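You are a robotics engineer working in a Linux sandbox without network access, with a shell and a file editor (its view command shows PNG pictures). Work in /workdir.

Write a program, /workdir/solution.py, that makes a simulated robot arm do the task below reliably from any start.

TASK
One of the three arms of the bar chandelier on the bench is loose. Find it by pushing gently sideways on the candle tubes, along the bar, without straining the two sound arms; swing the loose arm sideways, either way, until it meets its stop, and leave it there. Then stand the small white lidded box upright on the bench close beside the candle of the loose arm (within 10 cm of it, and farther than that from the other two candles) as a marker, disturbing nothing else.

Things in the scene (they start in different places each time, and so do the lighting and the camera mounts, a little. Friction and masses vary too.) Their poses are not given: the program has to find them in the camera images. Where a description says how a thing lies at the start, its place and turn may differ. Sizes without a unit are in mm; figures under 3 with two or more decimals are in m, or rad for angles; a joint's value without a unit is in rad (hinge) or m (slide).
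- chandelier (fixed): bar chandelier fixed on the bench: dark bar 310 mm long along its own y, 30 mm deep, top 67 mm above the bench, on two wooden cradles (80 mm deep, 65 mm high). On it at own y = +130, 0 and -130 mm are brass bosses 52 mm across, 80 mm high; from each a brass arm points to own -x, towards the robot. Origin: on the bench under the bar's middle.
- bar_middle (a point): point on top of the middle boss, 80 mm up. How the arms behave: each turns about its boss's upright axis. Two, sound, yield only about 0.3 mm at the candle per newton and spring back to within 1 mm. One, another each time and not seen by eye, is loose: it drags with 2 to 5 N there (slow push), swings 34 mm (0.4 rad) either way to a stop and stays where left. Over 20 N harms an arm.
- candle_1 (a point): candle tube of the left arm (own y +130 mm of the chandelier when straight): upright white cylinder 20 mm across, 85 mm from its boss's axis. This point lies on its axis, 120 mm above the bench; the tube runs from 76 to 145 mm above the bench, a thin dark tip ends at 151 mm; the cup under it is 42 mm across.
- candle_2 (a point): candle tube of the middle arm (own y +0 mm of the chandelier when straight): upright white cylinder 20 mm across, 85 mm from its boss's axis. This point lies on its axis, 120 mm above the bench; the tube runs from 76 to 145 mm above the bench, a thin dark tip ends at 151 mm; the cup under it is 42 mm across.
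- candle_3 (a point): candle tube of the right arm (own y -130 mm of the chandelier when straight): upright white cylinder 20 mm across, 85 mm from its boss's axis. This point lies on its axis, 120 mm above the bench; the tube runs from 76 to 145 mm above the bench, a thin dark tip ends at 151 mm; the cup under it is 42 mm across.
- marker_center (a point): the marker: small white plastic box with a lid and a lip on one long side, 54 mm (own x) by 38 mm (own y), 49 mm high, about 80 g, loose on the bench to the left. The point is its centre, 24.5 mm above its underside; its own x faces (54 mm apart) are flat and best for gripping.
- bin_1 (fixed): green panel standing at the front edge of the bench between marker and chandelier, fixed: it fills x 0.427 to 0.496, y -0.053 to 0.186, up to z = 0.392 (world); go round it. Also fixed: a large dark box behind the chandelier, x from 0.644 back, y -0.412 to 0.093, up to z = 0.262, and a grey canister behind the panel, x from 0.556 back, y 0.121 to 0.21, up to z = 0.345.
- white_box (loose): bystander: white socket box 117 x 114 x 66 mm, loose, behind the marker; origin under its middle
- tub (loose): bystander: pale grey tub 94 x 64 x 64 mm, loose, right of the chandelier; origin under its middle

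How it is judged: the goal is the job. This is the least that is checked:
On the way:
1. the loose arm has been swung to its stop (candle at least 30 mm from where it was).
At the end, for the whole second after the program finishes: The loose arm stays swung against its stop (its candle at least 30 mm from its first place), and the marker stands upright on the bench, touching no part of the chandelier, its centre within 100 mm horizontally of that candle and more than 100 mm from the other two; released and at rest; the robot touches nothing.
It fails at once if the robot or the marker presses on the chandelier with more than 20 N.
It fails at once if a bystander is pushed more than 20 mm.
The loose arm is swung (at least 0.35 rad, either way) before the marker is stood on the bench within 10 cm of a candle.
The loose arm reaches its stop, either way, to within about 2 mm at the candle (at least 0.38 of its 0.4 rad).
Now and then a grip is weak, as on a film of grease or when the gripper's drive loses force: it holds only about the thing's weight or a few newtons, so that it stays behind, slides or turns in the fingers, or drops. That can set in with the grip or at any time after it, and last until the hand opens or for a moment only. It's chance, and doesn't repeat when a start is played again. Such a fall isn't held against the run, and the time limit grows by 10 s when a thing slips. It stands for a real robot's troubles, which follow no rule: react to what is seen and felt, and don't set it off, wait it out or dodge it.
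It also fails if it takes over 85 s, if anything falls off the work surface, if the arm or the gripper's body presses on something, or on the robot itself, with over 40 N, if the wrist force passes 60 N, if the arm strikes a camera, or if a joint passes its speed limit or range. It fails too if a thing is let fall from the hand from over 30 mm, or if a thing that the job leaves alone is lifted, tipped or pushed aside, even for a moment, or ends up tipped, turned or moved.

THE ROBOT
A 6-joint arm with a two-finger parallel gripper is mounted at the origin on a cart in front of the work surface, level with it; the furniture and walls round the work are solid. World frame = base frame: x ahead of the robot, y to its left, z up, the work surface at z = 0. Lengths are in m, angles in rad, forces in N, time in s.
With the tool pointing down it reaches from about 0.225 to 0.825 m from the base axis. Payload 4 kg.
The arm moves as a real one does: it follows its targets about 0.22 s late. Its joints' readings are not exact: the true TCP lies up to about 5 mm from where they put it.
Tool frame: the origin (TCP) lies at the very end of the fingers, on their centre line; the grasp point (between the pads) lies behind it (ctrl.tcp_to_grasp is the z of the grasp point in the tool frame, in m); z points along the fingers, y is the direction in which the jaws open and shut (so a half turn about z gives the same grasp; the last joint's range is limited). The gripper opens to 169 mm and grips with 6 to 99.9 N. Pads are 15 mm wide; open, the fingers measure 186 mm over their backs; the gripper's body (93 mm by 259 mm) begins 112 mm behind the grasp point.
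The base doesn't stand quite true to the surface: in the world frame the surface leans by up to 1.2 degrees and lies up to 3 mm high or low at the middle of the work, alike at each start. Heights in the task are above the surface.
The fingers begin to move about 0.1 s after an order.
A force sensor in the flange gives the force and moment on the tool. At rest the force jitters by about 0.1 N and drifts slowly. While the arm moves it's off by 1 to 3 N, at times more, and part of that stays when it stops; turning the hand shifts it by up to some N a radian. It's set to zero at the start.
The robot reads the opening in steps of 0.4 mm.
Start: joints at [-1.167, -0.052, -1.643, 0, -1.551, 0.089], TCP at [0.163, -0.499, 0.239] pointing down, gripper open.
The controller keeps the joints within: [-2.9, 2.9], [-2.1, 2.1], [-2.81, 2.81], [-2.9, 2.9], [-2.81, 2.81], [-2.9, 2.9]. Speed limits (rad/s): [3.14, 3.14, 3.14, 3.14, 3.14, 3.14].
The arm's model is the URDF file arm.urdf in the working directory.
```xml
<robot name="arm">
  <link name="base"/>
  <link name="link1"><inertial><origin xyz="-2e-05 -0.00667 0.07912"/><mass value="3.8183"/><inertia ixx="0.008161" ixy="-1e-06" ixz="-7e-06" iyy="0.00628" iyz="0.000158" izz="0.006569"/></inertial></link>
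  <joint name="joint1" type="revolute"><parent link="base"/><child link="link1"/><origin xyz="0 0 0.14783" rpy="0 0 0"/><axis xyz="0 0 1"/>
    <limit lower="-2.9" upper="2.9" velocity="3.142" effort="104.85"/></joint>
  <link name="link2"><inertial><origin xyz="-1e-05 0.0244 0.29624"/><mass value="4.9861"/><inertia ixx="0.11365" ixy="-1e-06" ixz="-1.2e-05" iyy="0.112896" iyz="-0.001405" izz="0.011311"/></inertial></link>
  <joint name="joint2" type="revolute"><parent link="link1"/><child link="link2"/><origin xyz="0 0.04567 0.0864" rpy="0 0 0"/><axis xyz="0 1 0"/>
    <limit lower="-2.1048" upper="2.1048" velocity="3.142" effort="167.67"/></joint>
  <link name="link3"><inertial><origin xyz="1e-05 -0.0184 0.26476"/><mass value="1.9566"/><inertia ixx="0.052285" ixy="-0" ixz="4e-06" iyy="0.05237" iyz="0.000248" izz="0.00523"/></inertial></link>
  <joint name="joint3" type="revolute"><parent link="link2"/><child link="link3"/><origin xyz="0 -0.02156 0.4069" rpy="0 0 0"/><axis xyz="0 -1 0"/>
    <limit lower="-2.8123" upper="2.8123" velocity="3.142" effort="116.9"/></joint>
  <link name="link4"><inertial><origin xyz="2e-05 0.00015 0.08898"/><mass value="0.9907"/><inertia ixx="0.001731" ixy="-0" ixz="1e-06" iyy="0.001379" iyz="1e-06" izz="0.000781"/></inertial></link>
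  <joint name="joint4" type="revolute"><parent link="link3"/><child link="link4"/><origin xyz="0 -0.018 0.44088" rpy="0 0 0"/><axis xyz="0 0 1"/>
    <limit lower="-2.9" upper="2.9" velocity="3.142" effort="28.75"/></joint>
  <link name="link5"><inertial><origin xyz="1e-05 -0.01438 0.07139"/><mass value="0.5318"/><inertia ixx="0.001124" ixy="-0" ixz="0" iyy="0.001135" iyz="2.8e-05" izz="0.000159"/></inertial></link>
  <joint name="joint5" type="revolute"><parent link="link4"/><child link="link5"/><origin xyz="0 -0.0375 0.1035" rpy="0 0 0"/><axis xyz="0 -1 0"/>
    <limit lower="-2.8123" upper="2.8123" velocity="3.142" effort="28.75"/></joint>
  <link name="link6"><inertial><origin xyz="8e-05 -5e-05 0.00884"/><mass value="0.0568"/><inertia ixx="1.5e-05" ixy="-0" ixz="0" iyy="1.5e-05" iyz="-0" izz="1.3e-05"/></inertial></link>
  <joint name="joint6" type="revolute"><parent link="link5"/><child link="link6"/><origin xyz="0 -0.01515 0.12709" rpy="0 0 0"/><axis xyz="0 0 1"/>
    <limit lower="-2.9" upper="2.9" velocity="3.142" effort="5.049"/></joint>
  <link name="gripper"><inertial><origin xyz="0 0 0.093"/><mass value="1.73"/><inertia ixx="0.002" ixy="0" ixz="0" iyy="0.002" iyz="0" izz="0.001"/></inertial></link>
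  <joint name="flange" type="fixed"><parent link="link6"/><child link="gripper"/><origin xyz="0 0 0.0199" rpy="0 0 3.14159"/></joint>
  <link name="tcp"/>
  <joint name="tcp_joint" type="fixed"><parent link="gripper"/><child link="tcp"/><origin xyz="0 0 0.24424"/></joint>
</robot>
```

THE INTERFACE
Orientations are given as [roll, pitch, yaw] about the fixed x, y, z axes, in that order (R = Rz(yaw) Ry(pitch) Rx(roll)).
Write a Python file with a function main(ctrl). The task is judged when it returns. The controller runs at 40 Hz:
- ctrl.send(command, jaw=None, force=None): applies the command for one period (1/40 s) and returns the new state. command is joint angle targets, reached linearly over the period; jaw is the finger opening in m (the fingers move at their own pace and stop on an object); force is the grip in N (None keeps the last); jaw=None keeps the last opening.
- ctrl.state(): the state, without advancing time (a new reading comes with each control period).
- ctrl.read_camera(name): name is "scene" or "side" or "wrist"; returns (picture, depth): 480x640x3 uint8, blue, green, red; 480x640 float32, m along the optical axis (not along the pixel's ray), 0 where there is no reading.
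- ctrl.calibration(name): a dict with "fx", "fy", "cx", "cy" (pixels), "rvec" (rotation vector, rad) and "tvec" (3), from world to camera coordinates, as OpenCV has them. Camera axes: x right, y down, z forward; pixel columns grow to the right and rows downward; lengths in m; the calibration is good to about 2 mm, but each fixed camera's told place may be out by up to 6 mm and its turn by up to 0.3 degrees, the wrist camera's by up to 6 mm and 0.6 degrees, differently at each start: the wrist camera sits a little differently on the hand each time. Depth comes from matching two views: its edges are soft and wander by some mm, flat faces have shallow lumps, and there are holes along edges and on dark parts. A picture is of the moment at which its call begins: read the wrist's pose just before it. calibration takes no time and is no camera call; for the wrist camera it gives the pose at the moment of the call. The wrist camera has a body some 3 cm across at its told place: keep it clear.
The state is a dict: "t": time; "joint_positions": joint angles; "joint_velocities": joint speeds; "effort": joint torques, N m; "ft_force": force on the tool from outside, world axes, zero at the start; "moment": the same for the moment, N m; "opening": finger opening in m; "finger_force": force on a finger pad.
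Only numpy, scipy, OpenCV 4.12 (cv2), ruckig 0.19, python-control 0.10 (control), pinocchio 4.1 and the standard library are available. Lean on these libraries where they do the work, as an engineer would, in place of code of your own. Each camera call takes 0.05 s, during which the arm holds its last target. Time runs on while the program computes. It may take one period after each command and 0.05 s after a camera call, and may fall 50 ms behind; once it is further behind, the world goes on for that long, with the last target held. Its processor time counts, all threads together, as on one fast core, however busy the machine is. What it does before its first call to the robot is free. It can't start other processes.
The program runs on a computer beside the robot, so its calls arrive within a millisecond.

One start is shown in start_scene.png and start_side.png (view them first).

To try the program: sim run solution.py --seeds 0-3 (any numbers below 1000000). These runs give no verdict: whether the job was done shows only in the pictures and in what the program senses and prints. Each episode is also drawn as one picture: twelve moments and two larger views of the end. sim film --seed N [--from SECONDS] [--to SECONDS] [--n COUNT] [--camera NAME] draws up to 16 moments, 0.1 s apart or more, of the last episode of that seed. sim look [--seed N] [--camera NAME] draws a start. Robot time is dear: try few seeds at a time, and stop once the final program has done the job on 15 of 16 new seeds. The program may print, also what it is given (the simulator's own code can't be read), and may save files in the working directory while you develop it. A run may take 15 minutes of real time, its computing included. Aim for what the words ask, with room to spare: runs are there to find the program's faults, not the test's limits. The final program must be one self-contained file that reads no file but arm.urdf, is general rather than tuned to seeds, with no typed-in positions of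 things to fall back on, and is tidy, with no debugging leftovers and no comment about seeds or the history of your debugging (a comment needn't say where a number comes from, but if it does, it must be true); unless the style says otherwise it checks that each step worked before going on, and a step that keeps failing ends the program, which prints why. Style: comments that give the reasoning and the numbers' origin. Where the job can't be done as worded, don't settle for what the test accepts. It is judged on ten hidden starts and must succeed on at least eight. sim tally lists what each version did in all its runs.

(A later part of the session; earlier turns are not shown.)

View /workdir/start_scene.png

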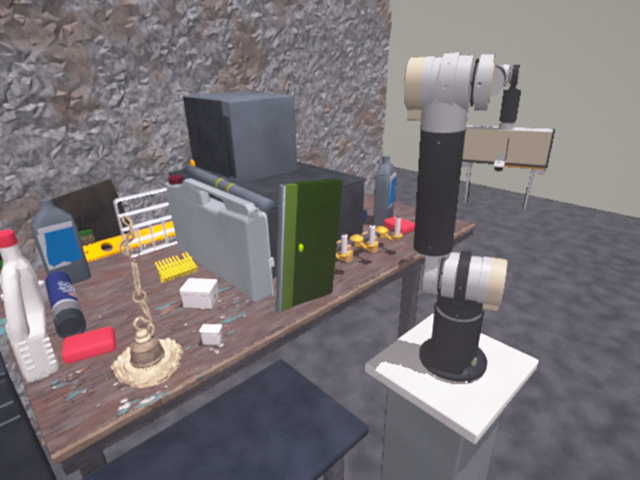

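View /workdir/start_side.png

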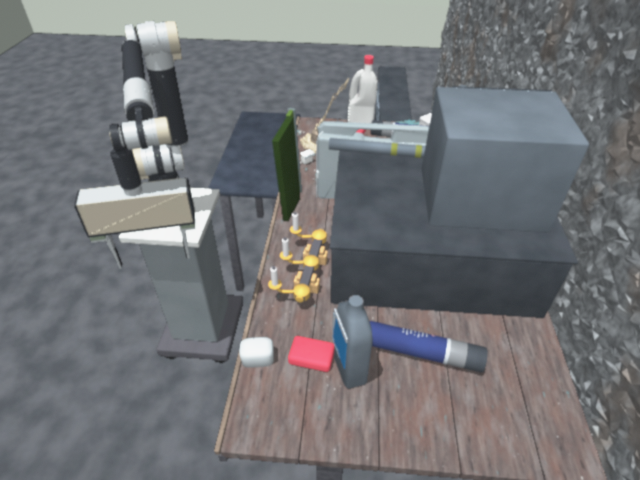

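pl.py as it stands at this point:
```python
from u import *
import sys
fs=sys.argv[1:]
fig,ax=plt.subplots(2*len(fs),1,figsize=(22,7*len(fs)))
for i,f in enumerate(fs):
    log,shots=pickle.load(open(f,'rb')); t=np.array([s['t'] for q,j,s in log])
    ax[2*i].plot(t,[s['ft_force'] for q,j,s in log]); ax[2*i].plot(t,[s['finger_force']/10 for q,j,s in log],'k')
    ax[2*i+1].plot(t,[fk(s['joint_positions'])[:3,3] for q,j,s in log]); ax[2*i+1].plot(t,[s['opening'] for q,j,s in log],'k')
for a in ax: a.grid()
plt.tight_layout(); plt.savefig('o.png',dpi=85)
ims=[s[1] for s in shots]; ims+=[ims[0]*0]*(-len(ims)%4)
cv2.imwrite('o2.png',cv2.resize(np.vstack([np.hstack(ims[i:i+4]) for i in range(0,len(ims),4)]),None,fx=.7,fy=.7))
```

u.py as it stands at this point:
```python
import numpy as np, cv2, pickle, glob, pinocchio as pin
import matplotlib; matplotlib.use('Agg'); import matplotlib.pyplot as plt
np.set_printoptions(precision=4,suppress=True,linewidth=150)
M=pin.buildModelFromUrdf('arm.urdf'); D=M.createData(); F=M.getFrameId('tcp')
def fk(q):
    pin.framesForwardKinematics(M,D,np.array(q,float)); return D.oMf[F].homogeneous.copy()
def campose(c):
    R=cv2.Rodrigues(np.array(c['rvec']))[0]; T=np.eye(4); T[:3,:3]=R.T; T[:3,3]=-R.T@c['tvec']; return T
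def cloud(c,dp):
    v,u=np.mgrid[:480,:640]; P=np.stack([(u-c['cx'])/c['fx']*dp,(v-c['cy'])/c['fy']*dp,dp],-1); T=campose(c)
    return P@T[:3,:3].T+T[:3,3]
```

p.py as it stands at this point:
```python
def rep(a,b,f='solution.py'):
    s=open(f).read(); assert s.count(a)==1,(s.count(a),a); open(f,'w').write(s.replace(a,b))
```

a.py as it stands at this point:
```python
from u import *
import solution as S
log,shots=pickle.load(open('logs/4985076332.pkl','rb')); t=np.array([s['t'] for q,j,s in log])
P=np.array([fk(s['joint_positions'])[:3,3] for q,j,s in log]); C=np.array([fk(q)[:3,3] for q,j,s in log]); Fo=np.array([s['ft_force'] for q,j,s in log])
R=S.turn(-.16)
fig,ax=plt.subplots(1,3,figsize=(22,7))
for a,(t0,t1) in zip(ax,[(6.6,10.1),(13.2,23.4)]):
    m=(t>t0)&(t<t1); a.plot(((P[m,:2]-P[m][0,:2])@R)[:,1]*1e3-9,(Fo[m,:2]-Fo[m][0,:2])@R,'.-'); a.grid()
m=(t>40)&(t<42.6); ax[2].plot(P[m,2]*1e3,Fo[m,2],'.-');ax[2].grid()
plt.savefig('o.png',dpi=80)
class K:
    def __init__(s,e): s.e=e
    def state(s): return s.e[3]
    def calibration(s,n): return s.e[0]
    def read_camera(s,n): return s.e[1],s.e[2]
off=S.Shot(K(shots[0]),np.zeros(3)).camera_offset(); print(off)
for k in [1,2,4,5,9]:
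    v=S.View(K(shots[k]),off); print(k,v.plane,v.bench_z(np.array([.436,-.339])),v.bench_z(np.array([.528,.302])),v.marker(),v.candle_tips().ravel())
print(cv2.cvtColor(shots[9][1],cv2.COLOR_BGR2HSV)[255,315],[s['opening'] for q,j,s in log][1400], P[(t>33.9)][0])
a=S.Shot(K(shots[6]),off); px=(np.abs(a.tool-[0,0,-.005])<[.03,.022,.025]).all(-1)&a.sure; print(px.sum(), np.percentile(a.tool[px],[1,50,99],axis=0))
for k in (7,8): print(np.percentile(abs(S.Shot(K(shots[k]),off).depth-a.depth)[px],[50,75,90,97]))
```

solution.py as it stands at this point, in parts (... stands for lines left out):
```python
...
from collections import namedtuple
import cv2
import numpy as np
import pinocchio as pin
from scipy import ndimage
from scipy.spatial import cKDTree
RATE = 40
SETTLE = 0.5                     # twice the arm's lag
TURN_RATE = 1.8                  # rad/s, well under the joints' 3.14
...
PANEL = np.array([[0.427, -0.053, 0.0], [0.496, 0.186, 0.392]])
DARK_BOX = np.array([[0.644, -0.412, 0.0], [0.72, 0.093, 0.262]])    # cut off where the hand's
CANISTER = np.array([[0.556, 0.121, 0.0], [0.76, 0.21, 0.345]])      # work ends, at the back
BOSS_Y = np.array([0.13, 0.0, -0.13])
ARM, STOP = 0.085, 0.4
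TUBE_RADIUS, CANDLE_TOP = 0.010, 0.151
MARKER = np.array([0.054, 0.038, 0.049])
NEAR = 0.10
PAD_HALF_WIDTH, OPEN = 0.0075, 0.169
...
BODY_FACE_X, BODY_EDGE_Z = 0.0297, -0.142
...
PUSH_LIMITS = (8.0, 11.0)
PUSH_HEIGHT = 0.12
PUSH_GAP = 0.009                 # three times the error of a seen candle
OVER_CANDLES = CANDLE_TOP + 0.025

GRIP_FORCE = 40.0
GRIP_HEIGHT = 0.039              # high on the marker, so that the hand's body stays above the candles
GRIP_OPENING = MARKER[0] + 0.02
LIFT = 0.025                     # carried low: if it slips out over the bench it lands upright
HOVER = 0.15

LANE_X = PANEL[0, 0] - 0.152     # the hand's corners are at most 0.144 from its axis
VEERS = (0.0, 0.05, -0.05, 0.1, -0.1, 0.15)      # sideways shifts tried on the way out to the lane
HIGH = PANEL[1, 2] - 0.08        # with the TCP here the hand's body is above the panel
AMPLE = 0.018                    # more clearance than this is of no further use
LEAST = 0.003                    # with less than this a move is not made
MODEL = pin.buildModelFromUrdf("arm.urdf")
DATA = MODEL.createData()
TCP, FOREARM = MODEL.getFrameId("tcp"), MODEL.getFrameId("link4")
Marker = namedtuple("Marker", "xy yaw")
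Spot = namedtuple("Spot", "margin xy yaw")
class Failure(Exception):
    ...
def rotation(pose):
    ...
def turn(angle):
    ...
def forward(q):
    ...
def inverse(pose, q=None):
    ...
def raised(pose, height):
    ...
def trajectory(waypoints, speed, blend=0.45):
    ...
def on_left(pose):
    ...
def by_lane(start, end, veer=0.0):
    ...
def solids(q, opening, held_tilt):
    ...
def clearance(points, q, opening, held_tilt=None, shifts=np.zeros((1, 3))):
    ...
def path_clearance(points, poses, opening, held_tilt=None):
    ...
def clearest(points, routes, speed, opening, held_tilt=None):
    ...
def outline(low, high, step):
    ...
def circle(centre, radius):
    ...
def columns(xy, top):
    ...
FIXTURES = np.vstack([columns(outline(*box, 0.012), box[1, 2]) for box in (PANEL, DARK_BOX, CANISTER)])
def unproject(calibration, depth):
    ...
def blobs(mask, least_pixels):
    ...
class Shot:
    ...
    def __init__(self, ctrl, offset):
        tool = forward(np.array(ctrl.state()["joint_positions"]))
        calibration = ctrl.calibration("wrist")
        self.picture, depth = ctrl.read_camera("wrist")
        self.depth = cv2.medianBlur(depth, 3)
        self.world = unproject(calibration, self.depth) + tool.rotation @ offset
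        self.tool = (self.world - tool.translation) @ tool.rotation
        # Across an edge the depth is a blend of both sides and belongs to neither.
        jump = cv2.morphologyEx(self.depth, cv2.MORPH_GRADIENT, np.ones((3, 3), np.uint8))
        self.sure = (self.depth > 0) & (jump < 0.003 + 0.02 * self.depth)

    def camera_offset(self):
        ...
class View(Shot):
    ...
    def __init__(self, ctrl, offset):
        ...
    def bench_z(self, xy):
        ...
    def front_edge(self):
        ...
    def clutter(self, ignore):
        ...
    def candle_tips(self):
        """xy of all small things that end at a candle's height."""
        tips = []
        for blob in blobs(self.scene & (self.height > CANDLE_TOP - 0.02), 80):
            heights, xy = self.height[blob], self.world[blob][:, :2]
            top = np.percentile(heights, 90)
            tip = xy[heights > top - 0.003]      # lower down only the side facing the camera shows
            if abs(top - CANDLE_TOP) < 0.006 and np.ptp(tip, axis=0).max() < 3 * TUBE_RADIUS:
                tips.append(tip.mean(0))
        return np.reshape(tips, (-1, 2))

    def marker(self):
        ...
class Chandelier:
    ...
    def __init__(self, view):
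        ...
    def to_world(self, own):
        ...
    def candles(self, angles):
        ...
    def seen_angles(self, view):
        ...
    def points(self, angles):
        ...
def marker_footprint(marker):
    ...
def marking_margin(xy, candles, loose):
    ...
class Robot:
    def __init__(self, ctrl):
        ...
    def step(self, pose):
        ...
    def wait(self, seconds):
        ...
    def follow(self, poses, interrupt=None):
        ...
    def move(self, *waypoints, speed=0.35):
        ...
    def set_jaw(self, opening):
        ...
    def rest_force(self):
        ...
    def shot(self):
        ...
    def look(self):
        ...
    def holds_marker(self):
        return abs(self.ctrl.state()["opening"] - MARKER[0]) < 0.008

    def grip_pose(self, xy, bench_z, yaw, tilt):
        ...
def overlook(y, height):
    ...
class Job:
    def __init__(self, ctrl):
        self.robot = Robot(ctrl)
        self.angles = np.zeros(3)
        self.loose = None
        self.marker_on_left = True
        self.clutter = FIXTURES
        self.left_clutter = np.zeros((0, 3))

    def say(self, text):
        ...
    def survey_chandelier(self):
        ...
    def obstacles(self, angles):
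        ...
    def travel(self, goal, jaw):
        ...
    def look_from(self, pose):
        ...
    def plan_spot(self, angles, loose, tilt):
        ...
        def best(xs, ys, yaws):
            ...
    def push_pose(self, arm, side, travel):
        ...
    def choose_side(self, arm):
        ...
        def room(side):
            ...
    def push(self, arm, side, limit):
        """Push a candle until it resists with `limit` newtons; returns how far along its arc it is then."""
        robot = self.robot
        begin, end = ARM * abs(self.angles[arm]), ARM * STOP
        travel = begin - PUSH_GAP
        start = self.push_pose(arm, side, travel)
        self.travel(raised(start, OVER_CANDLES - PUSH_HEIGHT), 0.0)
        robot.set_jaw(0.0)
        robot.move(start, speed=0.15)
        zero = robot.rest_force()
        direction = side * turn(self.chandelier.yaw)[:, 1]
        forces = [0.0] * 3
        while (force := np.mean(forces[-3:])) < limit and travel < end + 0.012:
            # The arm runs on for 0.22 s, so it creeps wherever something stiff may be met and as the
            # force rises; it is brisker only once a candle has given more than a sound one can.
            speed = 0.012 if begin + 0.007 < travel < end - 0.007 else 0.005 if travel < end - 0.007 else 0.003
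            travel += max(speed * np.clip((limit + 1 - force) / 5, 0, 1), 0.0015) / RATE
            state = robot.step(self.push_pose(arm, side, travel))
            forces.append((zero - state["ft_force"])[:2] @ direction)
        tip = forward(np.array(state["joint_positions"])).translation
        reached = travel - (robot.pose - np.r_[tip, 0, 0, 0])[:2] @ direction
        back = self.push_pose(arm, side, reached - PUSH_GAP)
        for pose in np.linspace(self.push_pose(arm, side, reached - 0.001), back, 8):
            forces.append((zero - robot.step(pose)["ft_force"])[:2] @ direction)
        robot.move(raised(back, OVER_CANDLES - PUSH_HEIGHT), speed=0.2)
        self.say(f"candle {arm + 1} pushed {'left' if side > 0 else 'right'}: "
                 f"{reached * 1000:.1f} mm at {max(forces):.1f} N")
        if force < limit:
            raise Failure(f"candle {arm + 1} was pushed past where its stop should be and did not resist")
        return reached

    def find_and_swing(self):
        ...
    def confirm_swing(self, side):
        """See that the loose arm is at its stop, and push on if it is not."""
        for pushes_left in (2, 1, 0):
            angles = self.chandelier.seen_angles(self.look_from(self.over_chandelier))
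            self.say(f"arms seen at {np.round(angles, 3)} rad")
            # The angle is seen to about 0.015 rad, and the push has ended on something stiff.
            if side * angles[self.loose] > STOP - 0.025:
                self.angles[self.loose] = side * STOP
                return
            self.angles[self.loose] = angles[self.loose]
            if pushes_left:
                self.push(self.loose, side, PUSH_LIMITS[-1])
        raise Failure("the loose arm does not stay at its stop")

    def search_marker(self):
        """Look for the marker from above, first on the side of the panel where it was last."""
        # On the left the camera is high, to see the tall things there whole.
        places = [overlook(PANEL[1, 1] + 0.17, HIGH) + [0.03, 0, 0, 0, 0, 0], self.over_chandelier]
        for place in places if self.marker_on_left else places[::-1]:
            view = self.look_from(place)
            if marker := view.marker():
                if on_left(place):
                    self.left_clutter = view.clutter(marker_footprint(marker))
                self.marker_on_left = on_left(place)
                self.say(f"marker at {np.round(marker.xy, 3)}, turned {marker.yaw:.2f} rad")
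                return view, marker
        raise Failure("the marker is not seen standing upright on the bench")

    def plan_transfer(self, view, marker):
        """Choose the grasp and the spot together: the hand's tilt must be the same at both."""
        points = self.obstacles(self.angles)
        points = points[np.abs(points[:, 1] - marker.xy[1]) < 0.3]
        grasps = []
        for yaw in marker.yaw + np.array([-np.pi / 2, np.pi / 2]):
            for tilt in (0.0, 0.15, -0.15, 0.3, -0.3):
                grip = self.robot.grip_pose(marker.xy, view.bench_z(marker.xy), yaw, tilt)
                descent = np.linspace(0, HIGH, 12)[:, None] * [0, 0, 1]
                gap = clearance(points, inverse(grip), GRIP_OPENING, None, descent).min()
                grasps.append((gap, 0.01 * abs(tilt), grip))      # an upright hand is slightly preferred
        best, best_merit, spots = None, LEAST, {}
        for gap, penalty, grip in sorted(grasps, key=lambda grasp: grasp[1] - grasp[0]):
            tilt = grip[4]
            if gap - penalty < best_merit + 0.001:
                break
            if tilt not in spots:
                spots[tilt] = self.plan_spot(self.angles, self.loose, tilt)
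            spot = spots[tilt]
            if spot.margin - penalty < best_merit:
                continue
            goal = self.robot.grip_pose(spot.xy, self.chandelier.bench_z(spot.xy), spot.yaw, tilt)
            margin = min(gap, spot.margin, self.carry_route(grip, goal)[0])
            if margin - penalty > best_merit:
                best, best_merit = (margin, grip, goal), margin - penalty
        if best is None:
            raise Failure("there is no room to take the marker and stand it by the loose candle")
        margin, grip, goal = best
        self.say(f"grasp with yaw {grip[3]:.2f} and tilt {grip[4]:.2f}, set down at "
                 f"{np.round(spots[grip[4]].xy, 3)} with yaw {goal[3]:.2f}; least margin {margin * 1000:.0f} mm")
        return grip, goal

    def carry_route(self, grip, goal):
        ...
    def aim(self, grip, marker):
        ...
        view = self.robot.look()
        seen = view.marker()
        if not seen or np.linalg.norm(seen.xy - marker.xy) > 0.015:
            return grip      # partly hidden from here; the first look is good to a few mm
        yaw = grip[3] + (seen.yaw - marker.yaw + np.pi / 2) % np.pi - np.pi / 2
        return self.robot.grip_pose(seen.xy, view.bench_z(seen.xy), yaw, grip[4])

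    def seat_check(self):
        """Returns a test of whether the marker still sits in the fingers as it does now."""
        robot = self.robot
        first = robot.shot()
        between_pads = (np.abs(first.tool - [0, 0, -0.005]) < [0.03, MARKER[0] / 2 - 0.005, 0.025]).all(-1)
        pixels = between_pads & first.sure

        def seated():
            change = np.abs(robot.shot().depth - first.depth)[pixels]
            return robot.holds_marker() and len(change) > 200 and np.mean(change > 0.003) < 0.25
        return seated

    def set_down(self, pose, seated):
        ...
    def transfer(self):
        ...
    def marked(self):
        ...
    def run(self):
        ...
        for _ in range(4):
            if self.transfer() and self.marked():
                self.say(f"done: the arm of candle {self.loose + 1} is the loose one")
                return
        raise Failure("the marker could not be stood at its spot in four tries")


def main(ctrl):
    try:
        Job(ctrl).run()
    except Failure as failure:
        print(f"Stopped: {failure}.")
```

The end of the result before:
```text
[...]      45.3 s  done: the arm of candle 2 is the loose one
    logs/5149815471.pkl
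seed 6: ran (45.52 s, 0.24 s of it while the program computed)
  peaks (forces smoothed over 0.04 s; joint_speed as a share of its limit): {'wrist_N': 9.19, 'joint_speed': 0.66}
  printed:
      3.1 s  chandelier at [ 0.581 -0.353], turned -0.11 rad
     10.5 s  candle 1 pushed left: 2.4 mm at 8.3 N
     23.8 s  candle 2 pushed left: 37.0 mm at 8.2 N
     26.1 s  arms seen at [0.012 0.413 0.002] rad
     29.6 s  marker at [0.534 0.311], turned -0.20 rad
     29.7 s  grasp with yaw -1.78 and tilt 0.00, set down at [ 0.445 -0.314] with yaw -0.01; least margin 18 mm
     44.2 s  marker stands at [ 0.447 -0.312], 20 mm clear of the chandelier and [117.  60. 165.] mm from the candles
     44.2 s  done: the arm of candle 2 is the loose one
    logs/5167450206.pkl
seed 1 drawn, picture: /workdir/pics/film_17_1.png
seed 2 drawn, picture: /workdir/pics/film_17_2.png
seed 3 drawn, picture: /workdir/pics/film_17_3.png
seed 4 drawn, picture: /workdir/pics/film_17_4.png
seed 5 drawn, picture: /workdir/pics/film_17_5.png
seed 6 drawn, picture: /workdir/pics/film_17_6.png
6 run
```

```bash
cd /workdir; python3 pl.py logs/5149815471.pkl logs/5129457950.pkl; python3 - <<'E'
from u import *
a=pickle.load(open('logs/5149815471.pkl','rb'))[1]; b=pickle.load(open('logs/5129457950.pkl','rb'))[1]
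ims=[cv2.putText(s[1].copy(),'%.1f'%s[3]['t'],(10,30),0,1,(0,255,255),2) for s in a[6:10]+b[5:]]; ims+=[ims[0]*0]*(-len(ims)%4)
cv2.imwrite('o2.png',cv2.resize(np.vstack([np.hstack(ims[i:i+4]) for i in range(0,len(ims),4)]),None,fx=.75,fy=.75))
E
```

View /workdir/o.png

View /workdir/o2.png

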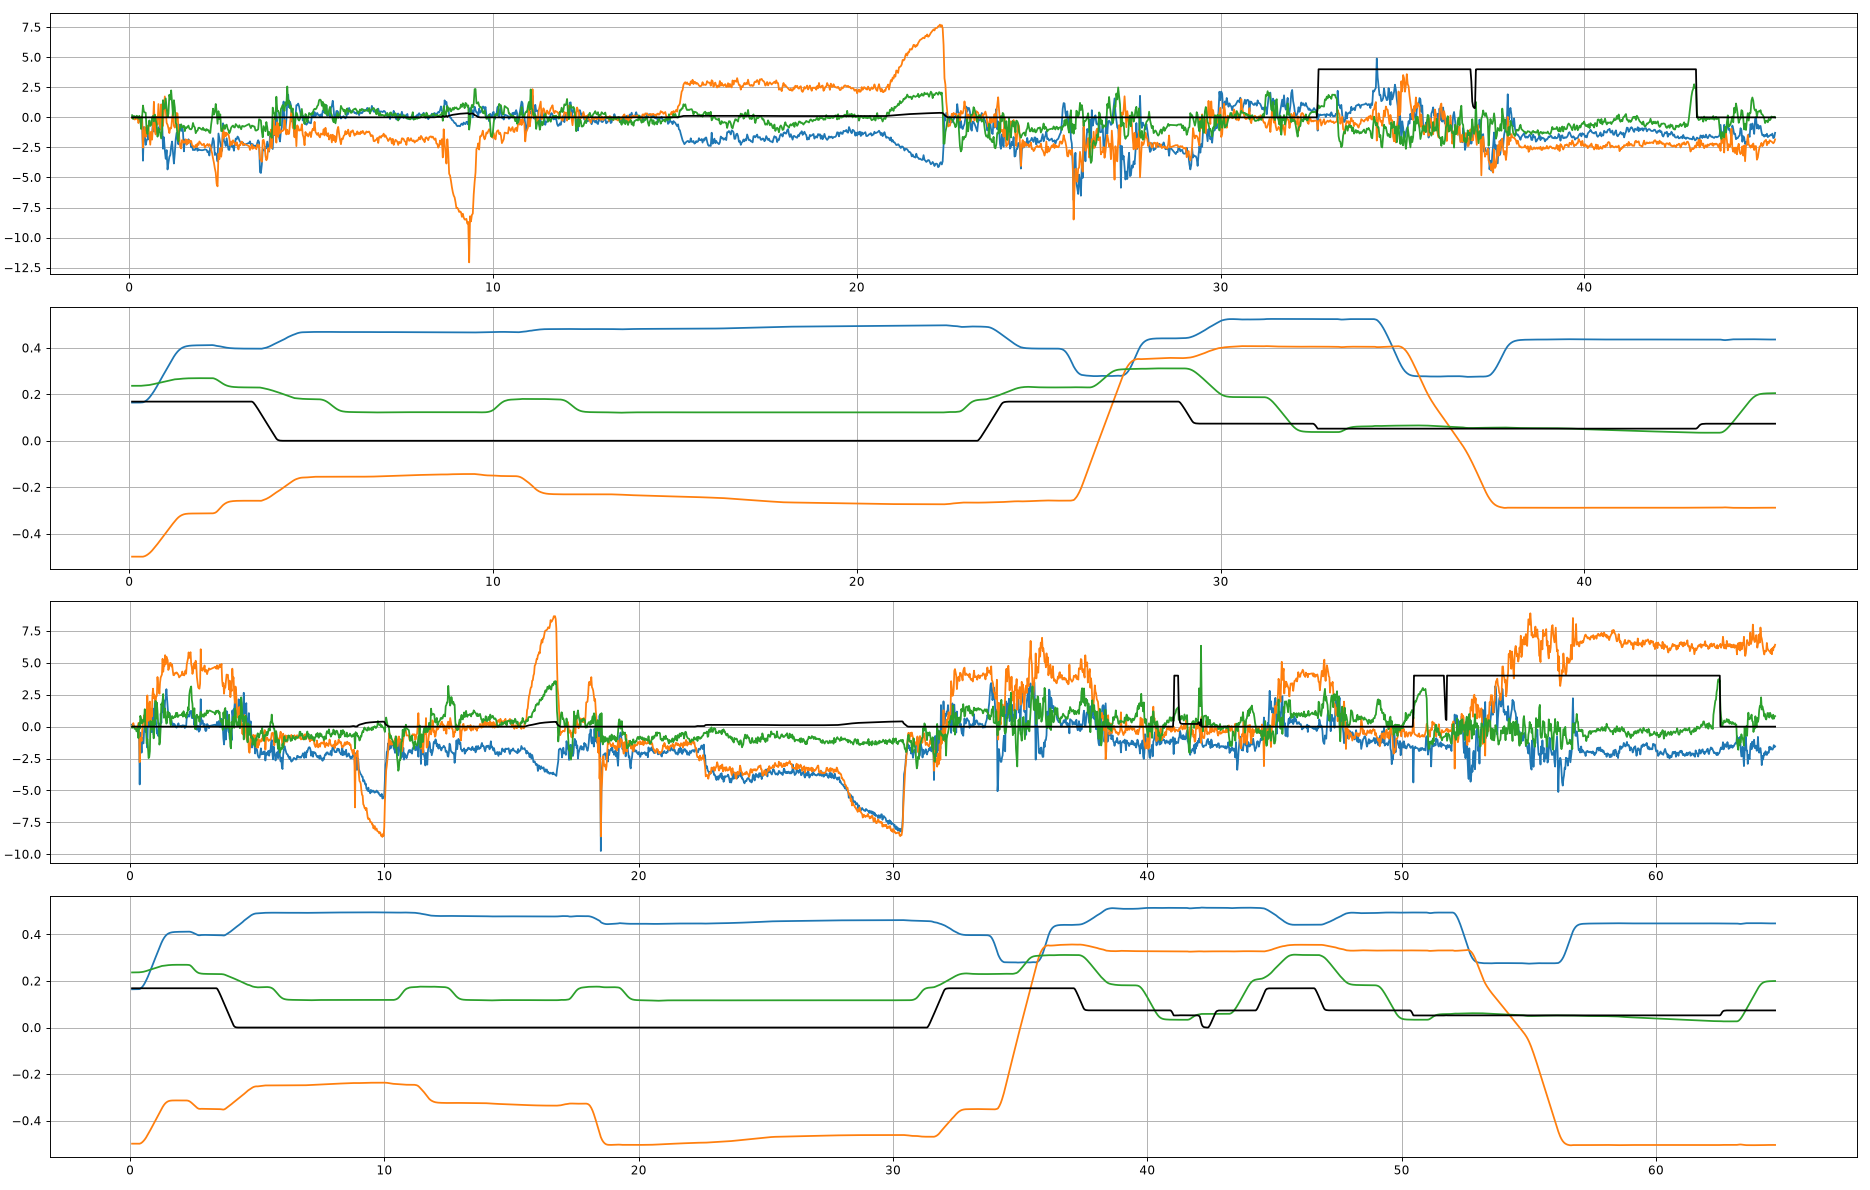

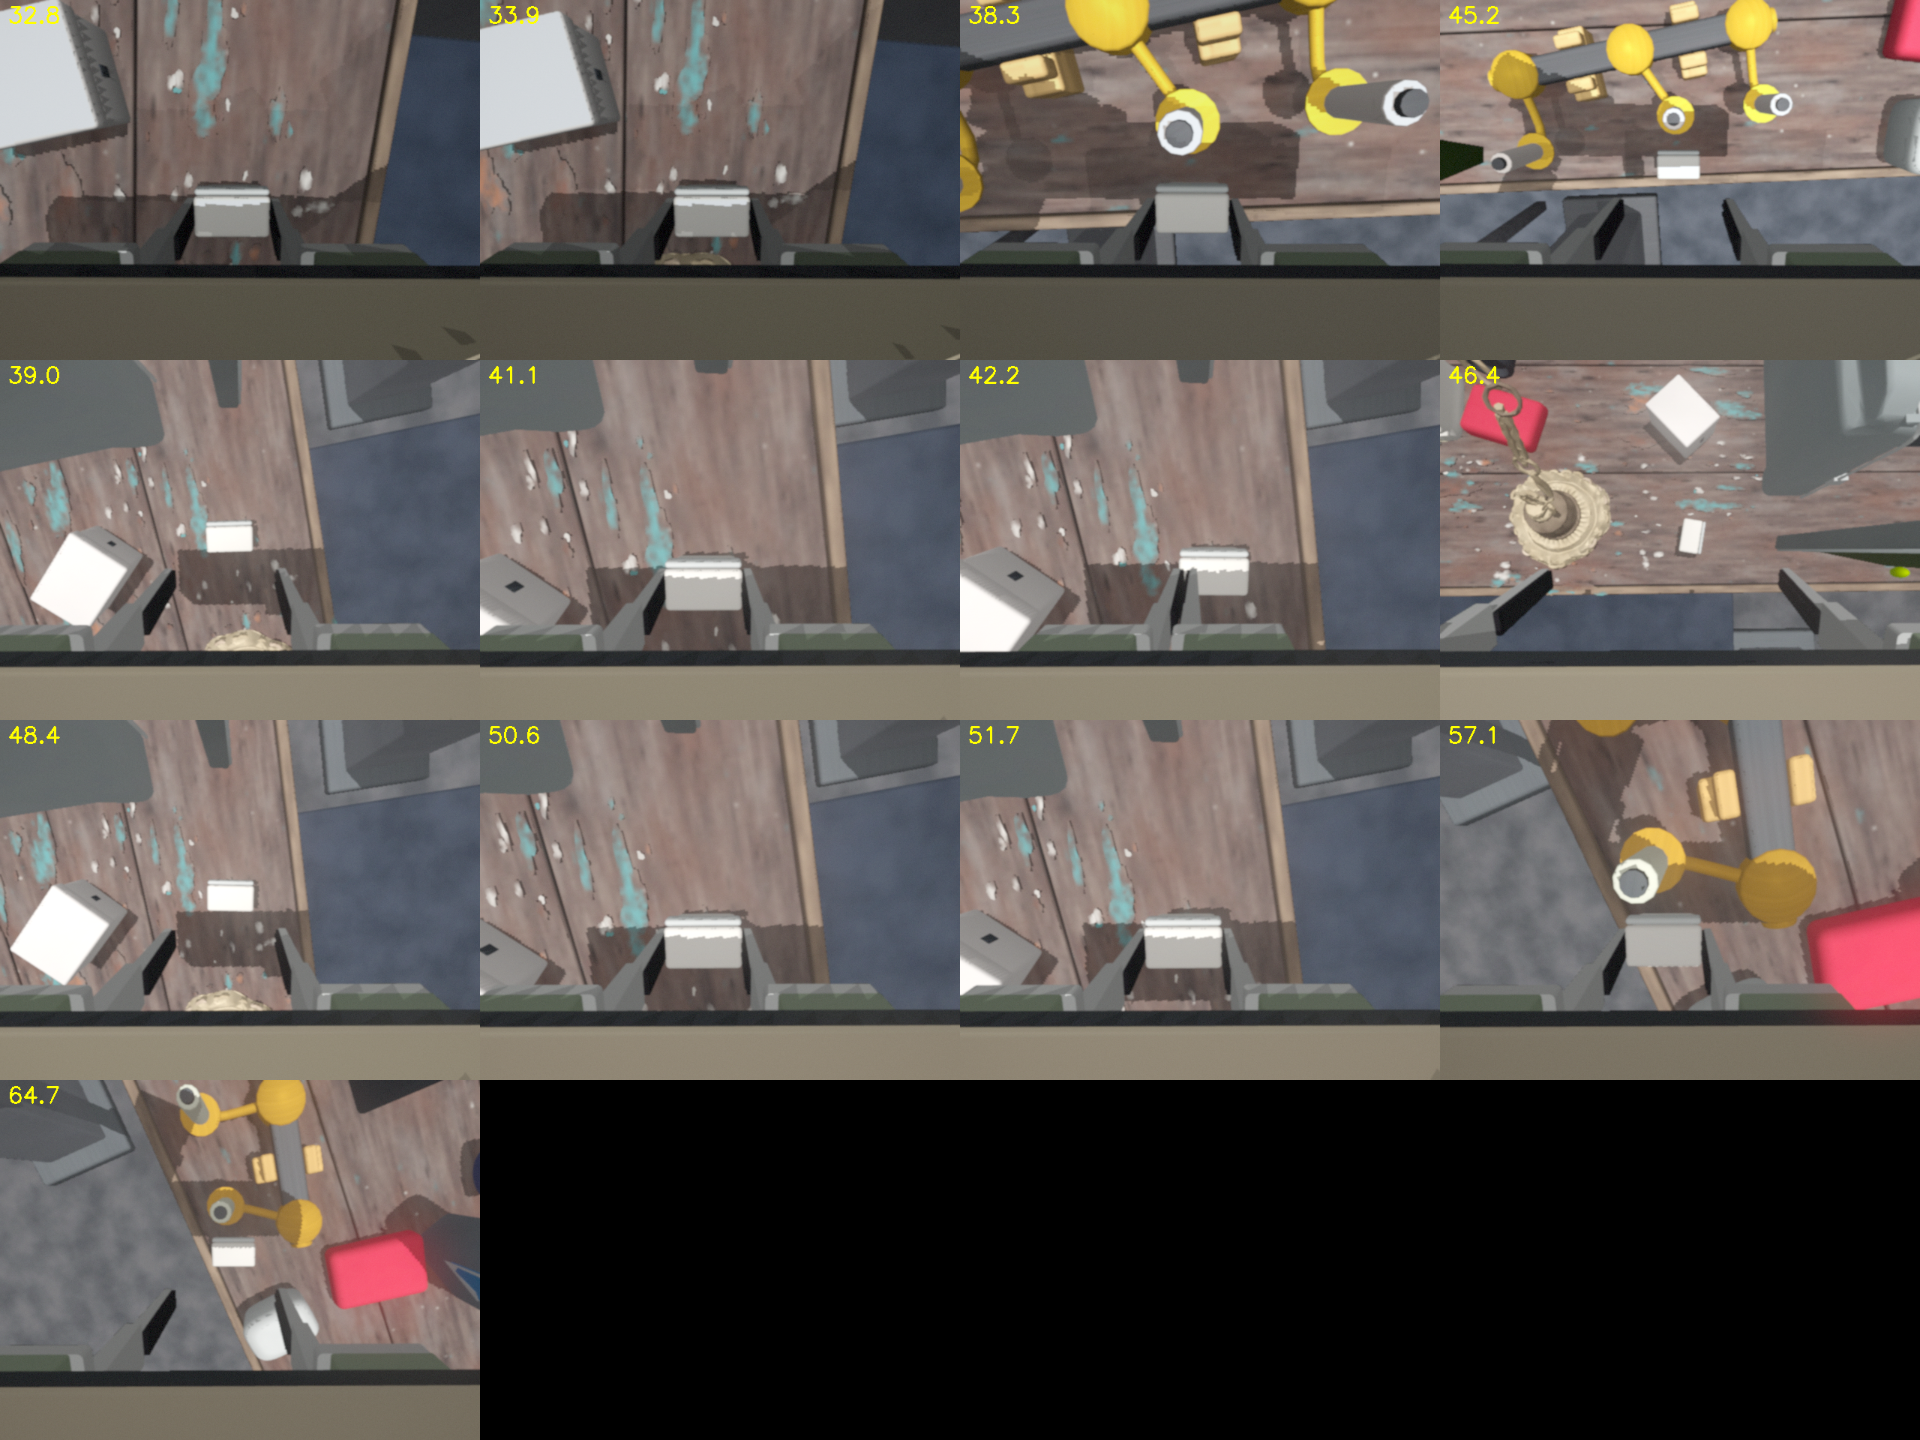

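```bash
cd /workdir; python3 - <<'E'
from p import rep
s=open('solution.py').read()
a=s.index('    def seat_check'); b=s.index('def main(ctrl)')
s=s[:a]+'''    def sag_gauge(self):
        """Returns a function that sees how far the marker has moved in the fingers since now."""
        robot = self.robot
        first = robot.shot()
        between_pads = (np.abs(first.tool - [0, 0, -0.005]) < [0.03, MARKER[0] / 2 - 0.005, 0.025]).all(-1)
        lid = between_pads & first.sure

        def sag():
            change = np.abs(robot.shot().depth - first.depth)[lid]
            return min(np.percentile(change, 75), LIFT) if len(change) > 200 else LIFT
        return sag

    def set_down(self, pose, sag):
        """Lower the marker until the bench is felt, let go and rise; `pose` is right if it has no sag."""
        robot = self.robot
        if robot.holds_marker():
            robot.move(np.r_[pose[:2], min(robot.pose[2], pose[2] + 1.5 * sag + 0.004), pose[3:]], speed=0.08)
            zero = robot.rest_force()
            forces = [0.0] * 3

            def landed(state):
                forces.append(state["ft_force"][2] - zero[2])
                return np.median(forces[-3:]) > 2.5 or not robot.holds_marker()
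            # In a weak grip the fingers just slide down the marker, so the descent has an end of its own.
            descent = [np.r_[pose[:2], z, pose[3:]] for z in np.arange(robot.pose[2], pose[2] - 0.006, -0.006 / RATE)]
            if not robot.follow(descent, landed):
                robot.step(raised(robot.pose, 0.0015))   # the target was that far ahead of the arm
        robot.set_jaw(GRIP_OPENING)
        robot.move(np.r_[robot.pose[:2], pose[2] + OVER_CANDLES, robot.pose[3:]], speed=0.2)

    def transfer(self, view, marker):
        """One try at taking the marker to its spot. It ends with the hand open and raised."""
        robot = self.robot
        grip, goal = self.plan_transfer(view, marker)
        grip = self.aim(grip, marker)
        gap, route = self.carry_route(grip, goal)
        if gap < LEAST:
            raise Failure("the way to the marker's spot is not clear")
        robot.set_jaw(GRIP_OPENING)
        robot.move(raised(grip, HOVER - 0.02), grip, speed=0.2)
        robot.wait(0.3)
        robot.set_jaw(GRIP_TARGET)
        sag = self.sag_gauge()

        def weak(state):
            return state["finger_force"] < GRIP_FORCE / 2

        lift = [*trajectory([grip, raised(grip, LIFT)], 0.1), *[raised(grip, LIFT)] * 10]
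        if not robot.follow(lift, weak) or sag() > 0.003:
            self.say("the grip is weak or the marker has slid: putting it back")
            return self.set_down(grip, sag())

        def give_up(state):
            # With a weak grip, stop if the bench is still beneath; once past its edge, go on to the spot.
            leaving = abs(robot.pose[1] - grip[1]) < abs(robot.pose[1] - goal[1])
            return not robot.holds_marker() or (weak(state) and leaving and robot.pose[0] > self.edge_x + 0.035)

        if not robot.follow(route, give_up):
            self.say(f"the grip {'is weak' if robot.holds_marker() else 'was lost'} "
                     f"near {np.round(robot.pose[:2], 2)}")
            goal = raised(robot.pose, -LIFT)
        sunk = sag()
        if sunk > 0.003 and robot.holds_marker():
            self.say(f"the marker has slid {sunk * 1000:.0f} mm in the fingers")
        self.set_down(goal, sunk)

    def well_placed(self, marker):
        """Whether the marker meets the distance rules and stands on the bench, clear of the chandelier."""
        candles = self.chandelier.candles(self.angles)
        gap = cKDTree(self.chandelier.points(self.angles)[:, :2]).query(marker_footprint(marker))[0].min()
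        self.say(f"marker at {np.round(marker.xy, 3)}: {gap * 1000:.0f} mm from the chandelier, "
                 f"{np.round(np.linalg.norm(candles - marker.xy, axis=1) * 1000)} mm from the candles")
        return min(marking_margin(marker.xy, candles, self.loose), gap, marker.xy[0] - self.edge_x - 0.01) > LEAST

    def place_marker(self):
        """Move the marker until it is seen standing where it should; returns that view."""
        view, marker = self.search_marker([self.over_marker])
        for _ in range(4):
            self.transfer(view, marker)
            # It is most likely right under the hand, or else on the hand's side of the panel.
            here = self.robot.pose
            places = [self.over_marker, self.over_chandelier][::1 if on_left(here) else -1]
            view, marker = self.search_marker([here] * int(here[0] > self.edge_x) + places)
            if self.well_placed(marker):
                return view
        raise Failure("the marker could not be stood at its spot in four tries")

    def run(self):
        self.survey_chandelier()
        self.find_and_swing()
        view = self.place_marker()
        candle = self.chandelier.candles(self.angles)[self.loose]
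        if not np.any(np.linalg.norm(view.candle_tips() - candle, axis=1) < 0.005):
            self.confirm_swing(np.sign(self.angles[self.loose]))
        self.say(f"done: the arm of candle {self.loose + 1} is the loose one")


'''+s[b:]
a=s.index('    def search_marker'); b=s.index('    def plan_transfer')
s=s[:a]+'''    def search_marker(self, places):
        for place in places:
            view = self.look_from(place)
            if marker := view.marker():
                if place is self.over_marker:
                    self.left_clutter = view.clutter(marker_footprint(marker))
                return view, marker
        raise Failure("the marker is not seen standing upright on the bench")

'''+s[b:]
open('solution.py','w').write(s)
rep('''        self.marker_on_left = True
''','''        # Left of the panel the camera is kept high, to see the tall things there whole.
        self.over_marker = overlook(PANEL[1, 1] + 0.17, HIGH) + [0.03, 0, 0, 0, 0, 0]
''')
rep('''GRIP_OPENING = MARKER[0] + 0.02
''','''GRIP_OPENING = MARKER[0] + 0.02
GRIP_TARGET = MARKER[0] - 0.012  # fingers that lose the marker stop here and do not flick it away
''')
rep('''- MARKER[0]) < 0.008''','''- MARKER[0]) < 0.007''')
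rep('''        forces = [0.0] * 3
        while (force := np.mean(forces[-3:])) < limit''','''        forces = [0.0] * 5               # a median of five drops the sensor's spikes
        while (force := np.median(forces[-5:])) < limit''')
rep("{max(forces):.1f} N","{ndimage.median_filter(forces, 3).max():.1f} N")
rep('''        self.say(f"grasp with yaw {grip[3]:.2f} and tilt {grip[4]:.2f}, set down at "
                 f"{np.round(spots[grip[4]].xy, 3)} with yaw {goal[3]:.2f}; least margin {margin * 1000:.0f} mm")''',
'''        self.say(f"taking the marker from {np.round(marker.xy, 3)} to {np.round(spots[grip[4]].xy, 3)}, "
                 f"hand tilted {grip[4]:.2f} rad, least margin {margin * 1000:.0f} mm")''')
rep('''        self.tool = (self.world''','''        self.eye = unproject(calibration, np.zeros((1, 1)))[0, 0] + tool.rotation @ offset
        self.tool = (self.world''')
rep('''            heights, xy = self.height[blob], self.world[blob][:, :2]
            top = np.percentile(heights, 90)
            tip = xy[heights > top - 0.003]      # lower down only the side facing the camera shows
            if abs(top - CANDLE_TOP) < 0.006 and np.ptp(tip, axis=0).max() < 3 * TUBE_RADIUS:
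                tips.append(tip.mean(0))
        return np.reshape(tips, (-1, 2))
''','''            top = np.percentile(self.height[blob], 90)
            tip = self.world[blob & (self.height > top - 0.003)]     # lower down, only its near side shows
            if abs(top - CANDLE_TOP) < 0.006 and np.ptp(tip, axis=0).max() < 3 * TUBE_RADIUS:
                tips.append(self.dark_spot(tip.mean(0)))
        return np.reshape(tips, (-1, 2))

    def dark_spot(self, point):
        """xy of the dark tip in its white rim near a point: edges are truer in the picture than in depth."""
        rays = self.world[self.scene] - self.eye
        xy = self.eye[:2] + rays[:, :2] * ((point[2] - self.eye[2]) / rays[:, 2:])
        near = np.linalg.norm(xy - point[:2], axis=1) < TUBE_RADIUS
        xy, grey = xy[near], cv2.cvtColor(self.picture, cv2.COLOR_BGR2GRAY)[self.scene][near]
        dark = xy[grey <= cv2.threshold(grey, 0, 1, cv2.THRESH_OTSU)[0]]
        centre = point[:2]
        for _ in range(4):               # closes in on the tip, leaving out what is dark beyond the rim
            centre = dark[np.linalg.norm(dark - centre, axis=1) < 0.75 * TUBE_RADIUS].mean(0)
        return centre
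''')
E
cat > a.py <<'E'
from u import *
import solution as S, time
class K:
    def __init__(s,e): s.e=e
    def state(s): return s.e[3]
    def calibration(s,n): return s.e[0]
    def read_camera(s,n): return s.e[1],s.e[2]
for f in sorted(glob.glob('logs/*.pkl')):
    log,shots=pickle.load(open(f,'rb'))
    off=S.Shot(K(shots[0]),np.zeros(3)).camera_offset(); t=time.time()
    c=S.Chandelier(S.View(K(shots[2]),off)); t=time.time()-t; a=c.seen_angles(S.View(K(shots[3]),off))
    ex=c.candles(np.round(a/.4)*.4); tips=S.View(K(shots[-1]),off).candle_tips()
    print(a,np.linalg.norm(np.diff(c.straight_tips,axis=0),axis=1),round(t,3),[round(np.linalg.norm(tips-e,axis=1).min()*1e3,1) for e in ex][np.argmax(abs(a))])
E
python3 a.py
```

```text
[0.01   0.4026 0.0003] [0.129  0.1289] 0.099 1.2
[ 0.3972  0.0003 -0.0044] [0.129  0.1282] 0.081 1.5
[0.0024 0.0084 0.4037] [0.1296 0.129 ] 0.085 1.2
[-0.0076 -0.0082 -0.4089] [0.129 0.129] 0.076 2.9
[ 0.008  -0.0071  0.4101] [0.13   0.1303] 0.082 0.9
[ 0.0083 -0.4024  0.003 ] [0.1288 0.1288] 0.088 0.6
[ 0.0069  0.4036 -0.0004] [0.1291 0.1287] 0.121 2.0
```

```bash
cd /workdir; python3 - <<'E'
from p import rep
rep('''            # The angle is seen to about 0.015 rad, and the push has ended on something stiff.
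            if side * angles[self.loose] > STOP - 0.025:''','''            # The angle is seen to about 0.01 rad, and the push has ended on something stiff.
            if side * angles[self.loose] > STOP - 0.015:''')
rep('''            centre = dark[np.linalg.norm(dark - centre, axis=1) < 0.75 * TUBE_RADIUS].mean(0)
''','''            inside = dark[np.linalg.norm(dark - centre, axis=1) < 0.75 * TUBE_RADIUS]
            centre = inside.mean(0) if len(inside) else centre
''')
rep('''            # With a weak grip, stop if the bench is still beneath; once past its edge, go on to the spot.
            leaving = abs(robot.pose[1] - grip[1]) < abs(robot.pose[1] - goal[1])
            return not robot.holds_marker() or (weak(state) and leaving and robot.pose[0] > self.edge_x + 0.035)
''','''            if not robot.holds_marker():
                return True
            # With a weak grip, stop if there is still free bench beneath; past its edge, go on to the spot.
            leaving = abs(robot.pose[1] - grip[1]) < abs(robot.pose[1] - goal[1])
            if weak(state) and leaving and robot.pose[0] > self.edge_x + 0.035:
                lowered = inverse(raised(robot.pose, -LIFT))
                return clearance(self.obstacles(self.angles), lowered, GRIP_OPENING, grip[4])[0] > LEAST
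            return False
''')
E
cat solution.py tail.py > dev.py; sim run dev.py --seeds 10-17 | grep -v drawn
```

```text
seed 10: ran (39.37 s, 0.32 s of it while the program computed)
  peaks (forces smoothed over 0.04 s; joint_speed as a share of its limit): {'wrist_N': 8.98, 'joint_speed': 0.69}
  printed:
      3.2 s  chandelier at [ 0.605 -0.308], turned -0.05 rad
     17.4 s  candle 1 pushed right: 37.8 mm at 8.3 N
     19.8 s  arms seen at [-0.405 -0.001  0.001] rad
     23.3 s  taking the marker from [0.571 0.373] to [ 0.457 -0.203], hand tilted 0.00 rad, least margin 18 mm
     38.0 s  marker at [ 0.457 -0.202]: 35 mm from the chandelier, [ 75. 120. 239.] mm from the candles
     38.0 s  done: the arm of candle 1 is the loose one
    logs/5359835183.pkl
seed 11: ran (54.07 s, 0.37 s of it while the program computed)
  peaks (forces smoothed over 0.04 s; joint_speed as a share of its limit): {'wrist_N': 9.67, 'joint_speed': 0.62}
  printed:
      3.2 s  chandelier at [ 0.559 -0.288], turned -0.04 rad
     11.1 s  candle 1 pushed left: 5.9 mm at 8.4 N
     17.3 s  candle 2 pushed right: 0.6 mm at 8.4 N
     31.5 s  candle 3 pushed left: 39.4 mm at 8.0 N
     33.7 s  arms seen at [ 0.008 -0.008  0.406] rad
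     37.1 s  taking the marker from [0.49  0.256] to [ 0.448 -0.436], hand tilted 0.30 rad, least margin 18 mm
     52.7 s  marker at [ 0.448 -0.437]: 21 mm from the chandelier, [284. 154.  62.] mm from the candles
     52.7 s  done: the arm of candle 3 is the loose one
    logs/5379954231.pkl
seed 12: ran (4.55 s, 0.05 s of it while the program computed)
  peaks (forces smoothed over 0.04 s; joint_speed as a share of its limit): {'wrist_N': 2.53, 'joint_speed': 0.32}
  printed:
    Stopped: no row of three candles is seen, only [[0.45, -0.036], [0.508, -0.137], [0.508, -0.267], [0.509, -0.396]].
    logs/5314604147.pkl
seed 13: ran (53.03 s, 0.26 s of it while the program computed)
  peaks (forces smoothed over 0.04 s; joint_speed as a share of its limit): {'wrist_N': 9.53, 'joint_speed': 0.59}
  printed:
      3.3 s  chandelier at [ 0.518 -0.241], turned -0.02 rad
     11.1 s  candle 1 pushed left: 4.1 mm at 8.1 N
     17.3 s  candle 2 pushed right: 1.6 mm at 8.1 N
     30.5 s  candle 3 pushed left: 37.1 mm at 8.3 N
     32.7 s  arms seen at [ 0.008 -0.006  0.406] rad
     36.0 s  taking the marker from [0.473 0.397] to [ 0.451 -0.413], hand tilted 0.00 rad, least margin 18 mm
     51.7 s  marker at [ 0.451 -0.414]: 22 mm from the chandelier, [304. 175.  78.] mm from the candles
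     51.7 s  done: the arm of candle 3 is the loose one
    logs/5376948948.pkl
seed 14: ran (53.67 s, 0.37 s of it while the program computed)
  peaks (forces smoothed over 0.04 s; joint_speed as a share of its limit): {'wrist_N': 9.25, 'joint_speed': 0.67}
  printed:
      3.2 s  chandelier at [ 0.55  -0.368], turned -0.09 rad
     10.7 s  candle 1 pushed right: 2.3 mm at 8.1 N
     17.3 s  candle 2 pushed left: 2.4 mm at 8.2 N
     30.2 s  candle 3 pushed left: 36.4 mm at 8.1 N
     32.4 s  arms seen at [-0.01   0.004  0.404] rad
     36.0 s  taking the marker from [0.456 0.443] to [ 0.451 -0.517], hand tilted 0.00 rad, least margin 18 mm
     52.3 s  marker at [ 0.45  -0.518]: 22 mm from the chandelier, [288. 158.  62.] mm from the candles
     52.3 s  done: the arm of candle 3 is the loose one
    logs/5389108688.pkl
seed 15: ran (40.23 s, 0.92 s of it while the program computed)
  peaks (forces smoothed over 0.04 s; joint_speed as a share of its limit): {'wrist_N': 8.61, 'joint_speed': 0.65}
  printed:
      3.2 s  chandelier at [ 0.533 -0.309], turned -0.18 rad
     17.2 s  candle 1 pushed left: 37.5 mm at 8.2 N
     19.6 s  arms seen at [ 0.411 -0.001 -0.   ] rad
     23.6 s  taking the marker from [0.493 0.338] to [ 0.439 -0.179], hand tilted -0.15 rad, least margin 14 mm
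     38.9 s  marker at [ 0.442 -0.178]: 15 mm from the chandelier, [ 61. 116. 244.] mm from the candles
     38.9 s  done: the arm of candle 1 is the loose one
    logs/5418659592.pkl
seed 16: ran (53.96 s, 0.46 s of it while the program computed)
  peaks (forces smoothed over 0.04 s; joint_speed as a share of its limit): {'wrist_N': 9.43, 'joint_speed': 0.6}
  printed:
      3.3 s  chandelier at [ 0.563 -0.233], turned 0.13 rad
     11.3 s  candle 1 pushed left: 4.3 mm at 8.2 N
     18.2 s  candle 2 pushed left: 3.3 mm at 8.2 N
     31.6 s  candle 3 pushed left: 37.8 mm at 8.1 N
     33.7 s  arms seen at [0.007 0.006 0.403] rad
     37.1 s  taking the marker from [0.503 0.37 ] to [ 0.454 -0.383], hand tilted 0.00 rad, least margin 18 mm
     52.6 s  marker at [ 0.454 -0.383]: 20 mm from the chandelier, [268. 142.  62.] mm from the candles
     52.6 s  done: the arm of candle 3 is the loose one
    logs/5446294503.pkl
seed 17: ran (45.13 s, 0.25 s of it while the program computed)
  peaks (forces smoothed over 0.04 s; joint_speed as a share of its limit): {'wrist_N': 8.33, 'joint_speed': 0.65}
  printed:
      3.3 s  chandelier at [ 0.584 -0.196], turned 0.21 rad
     11.1 s  candle 1 pushed left: 4.3 mm at 8.2 N
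     23.4 s  candle 2 pushed right: 35.8 mm at 8.2 N
     25.8 s  arms seen at [ 0.01  -0.402 -0.003] rad
     29.0 s  taking the marker from [0.546 0.352] to [ 0.453 -0.245], hand tilted 0.00 rad, least margin 18 mm
     43.8 s  marker at [ 0.453 -0.246]: 21 mm from the chandelier, [161.  61. 121.] mm from the candles
     43.8 s  done: the arm of candle 2 is the loose one
    logs/5437839197.pkl
8 run
```

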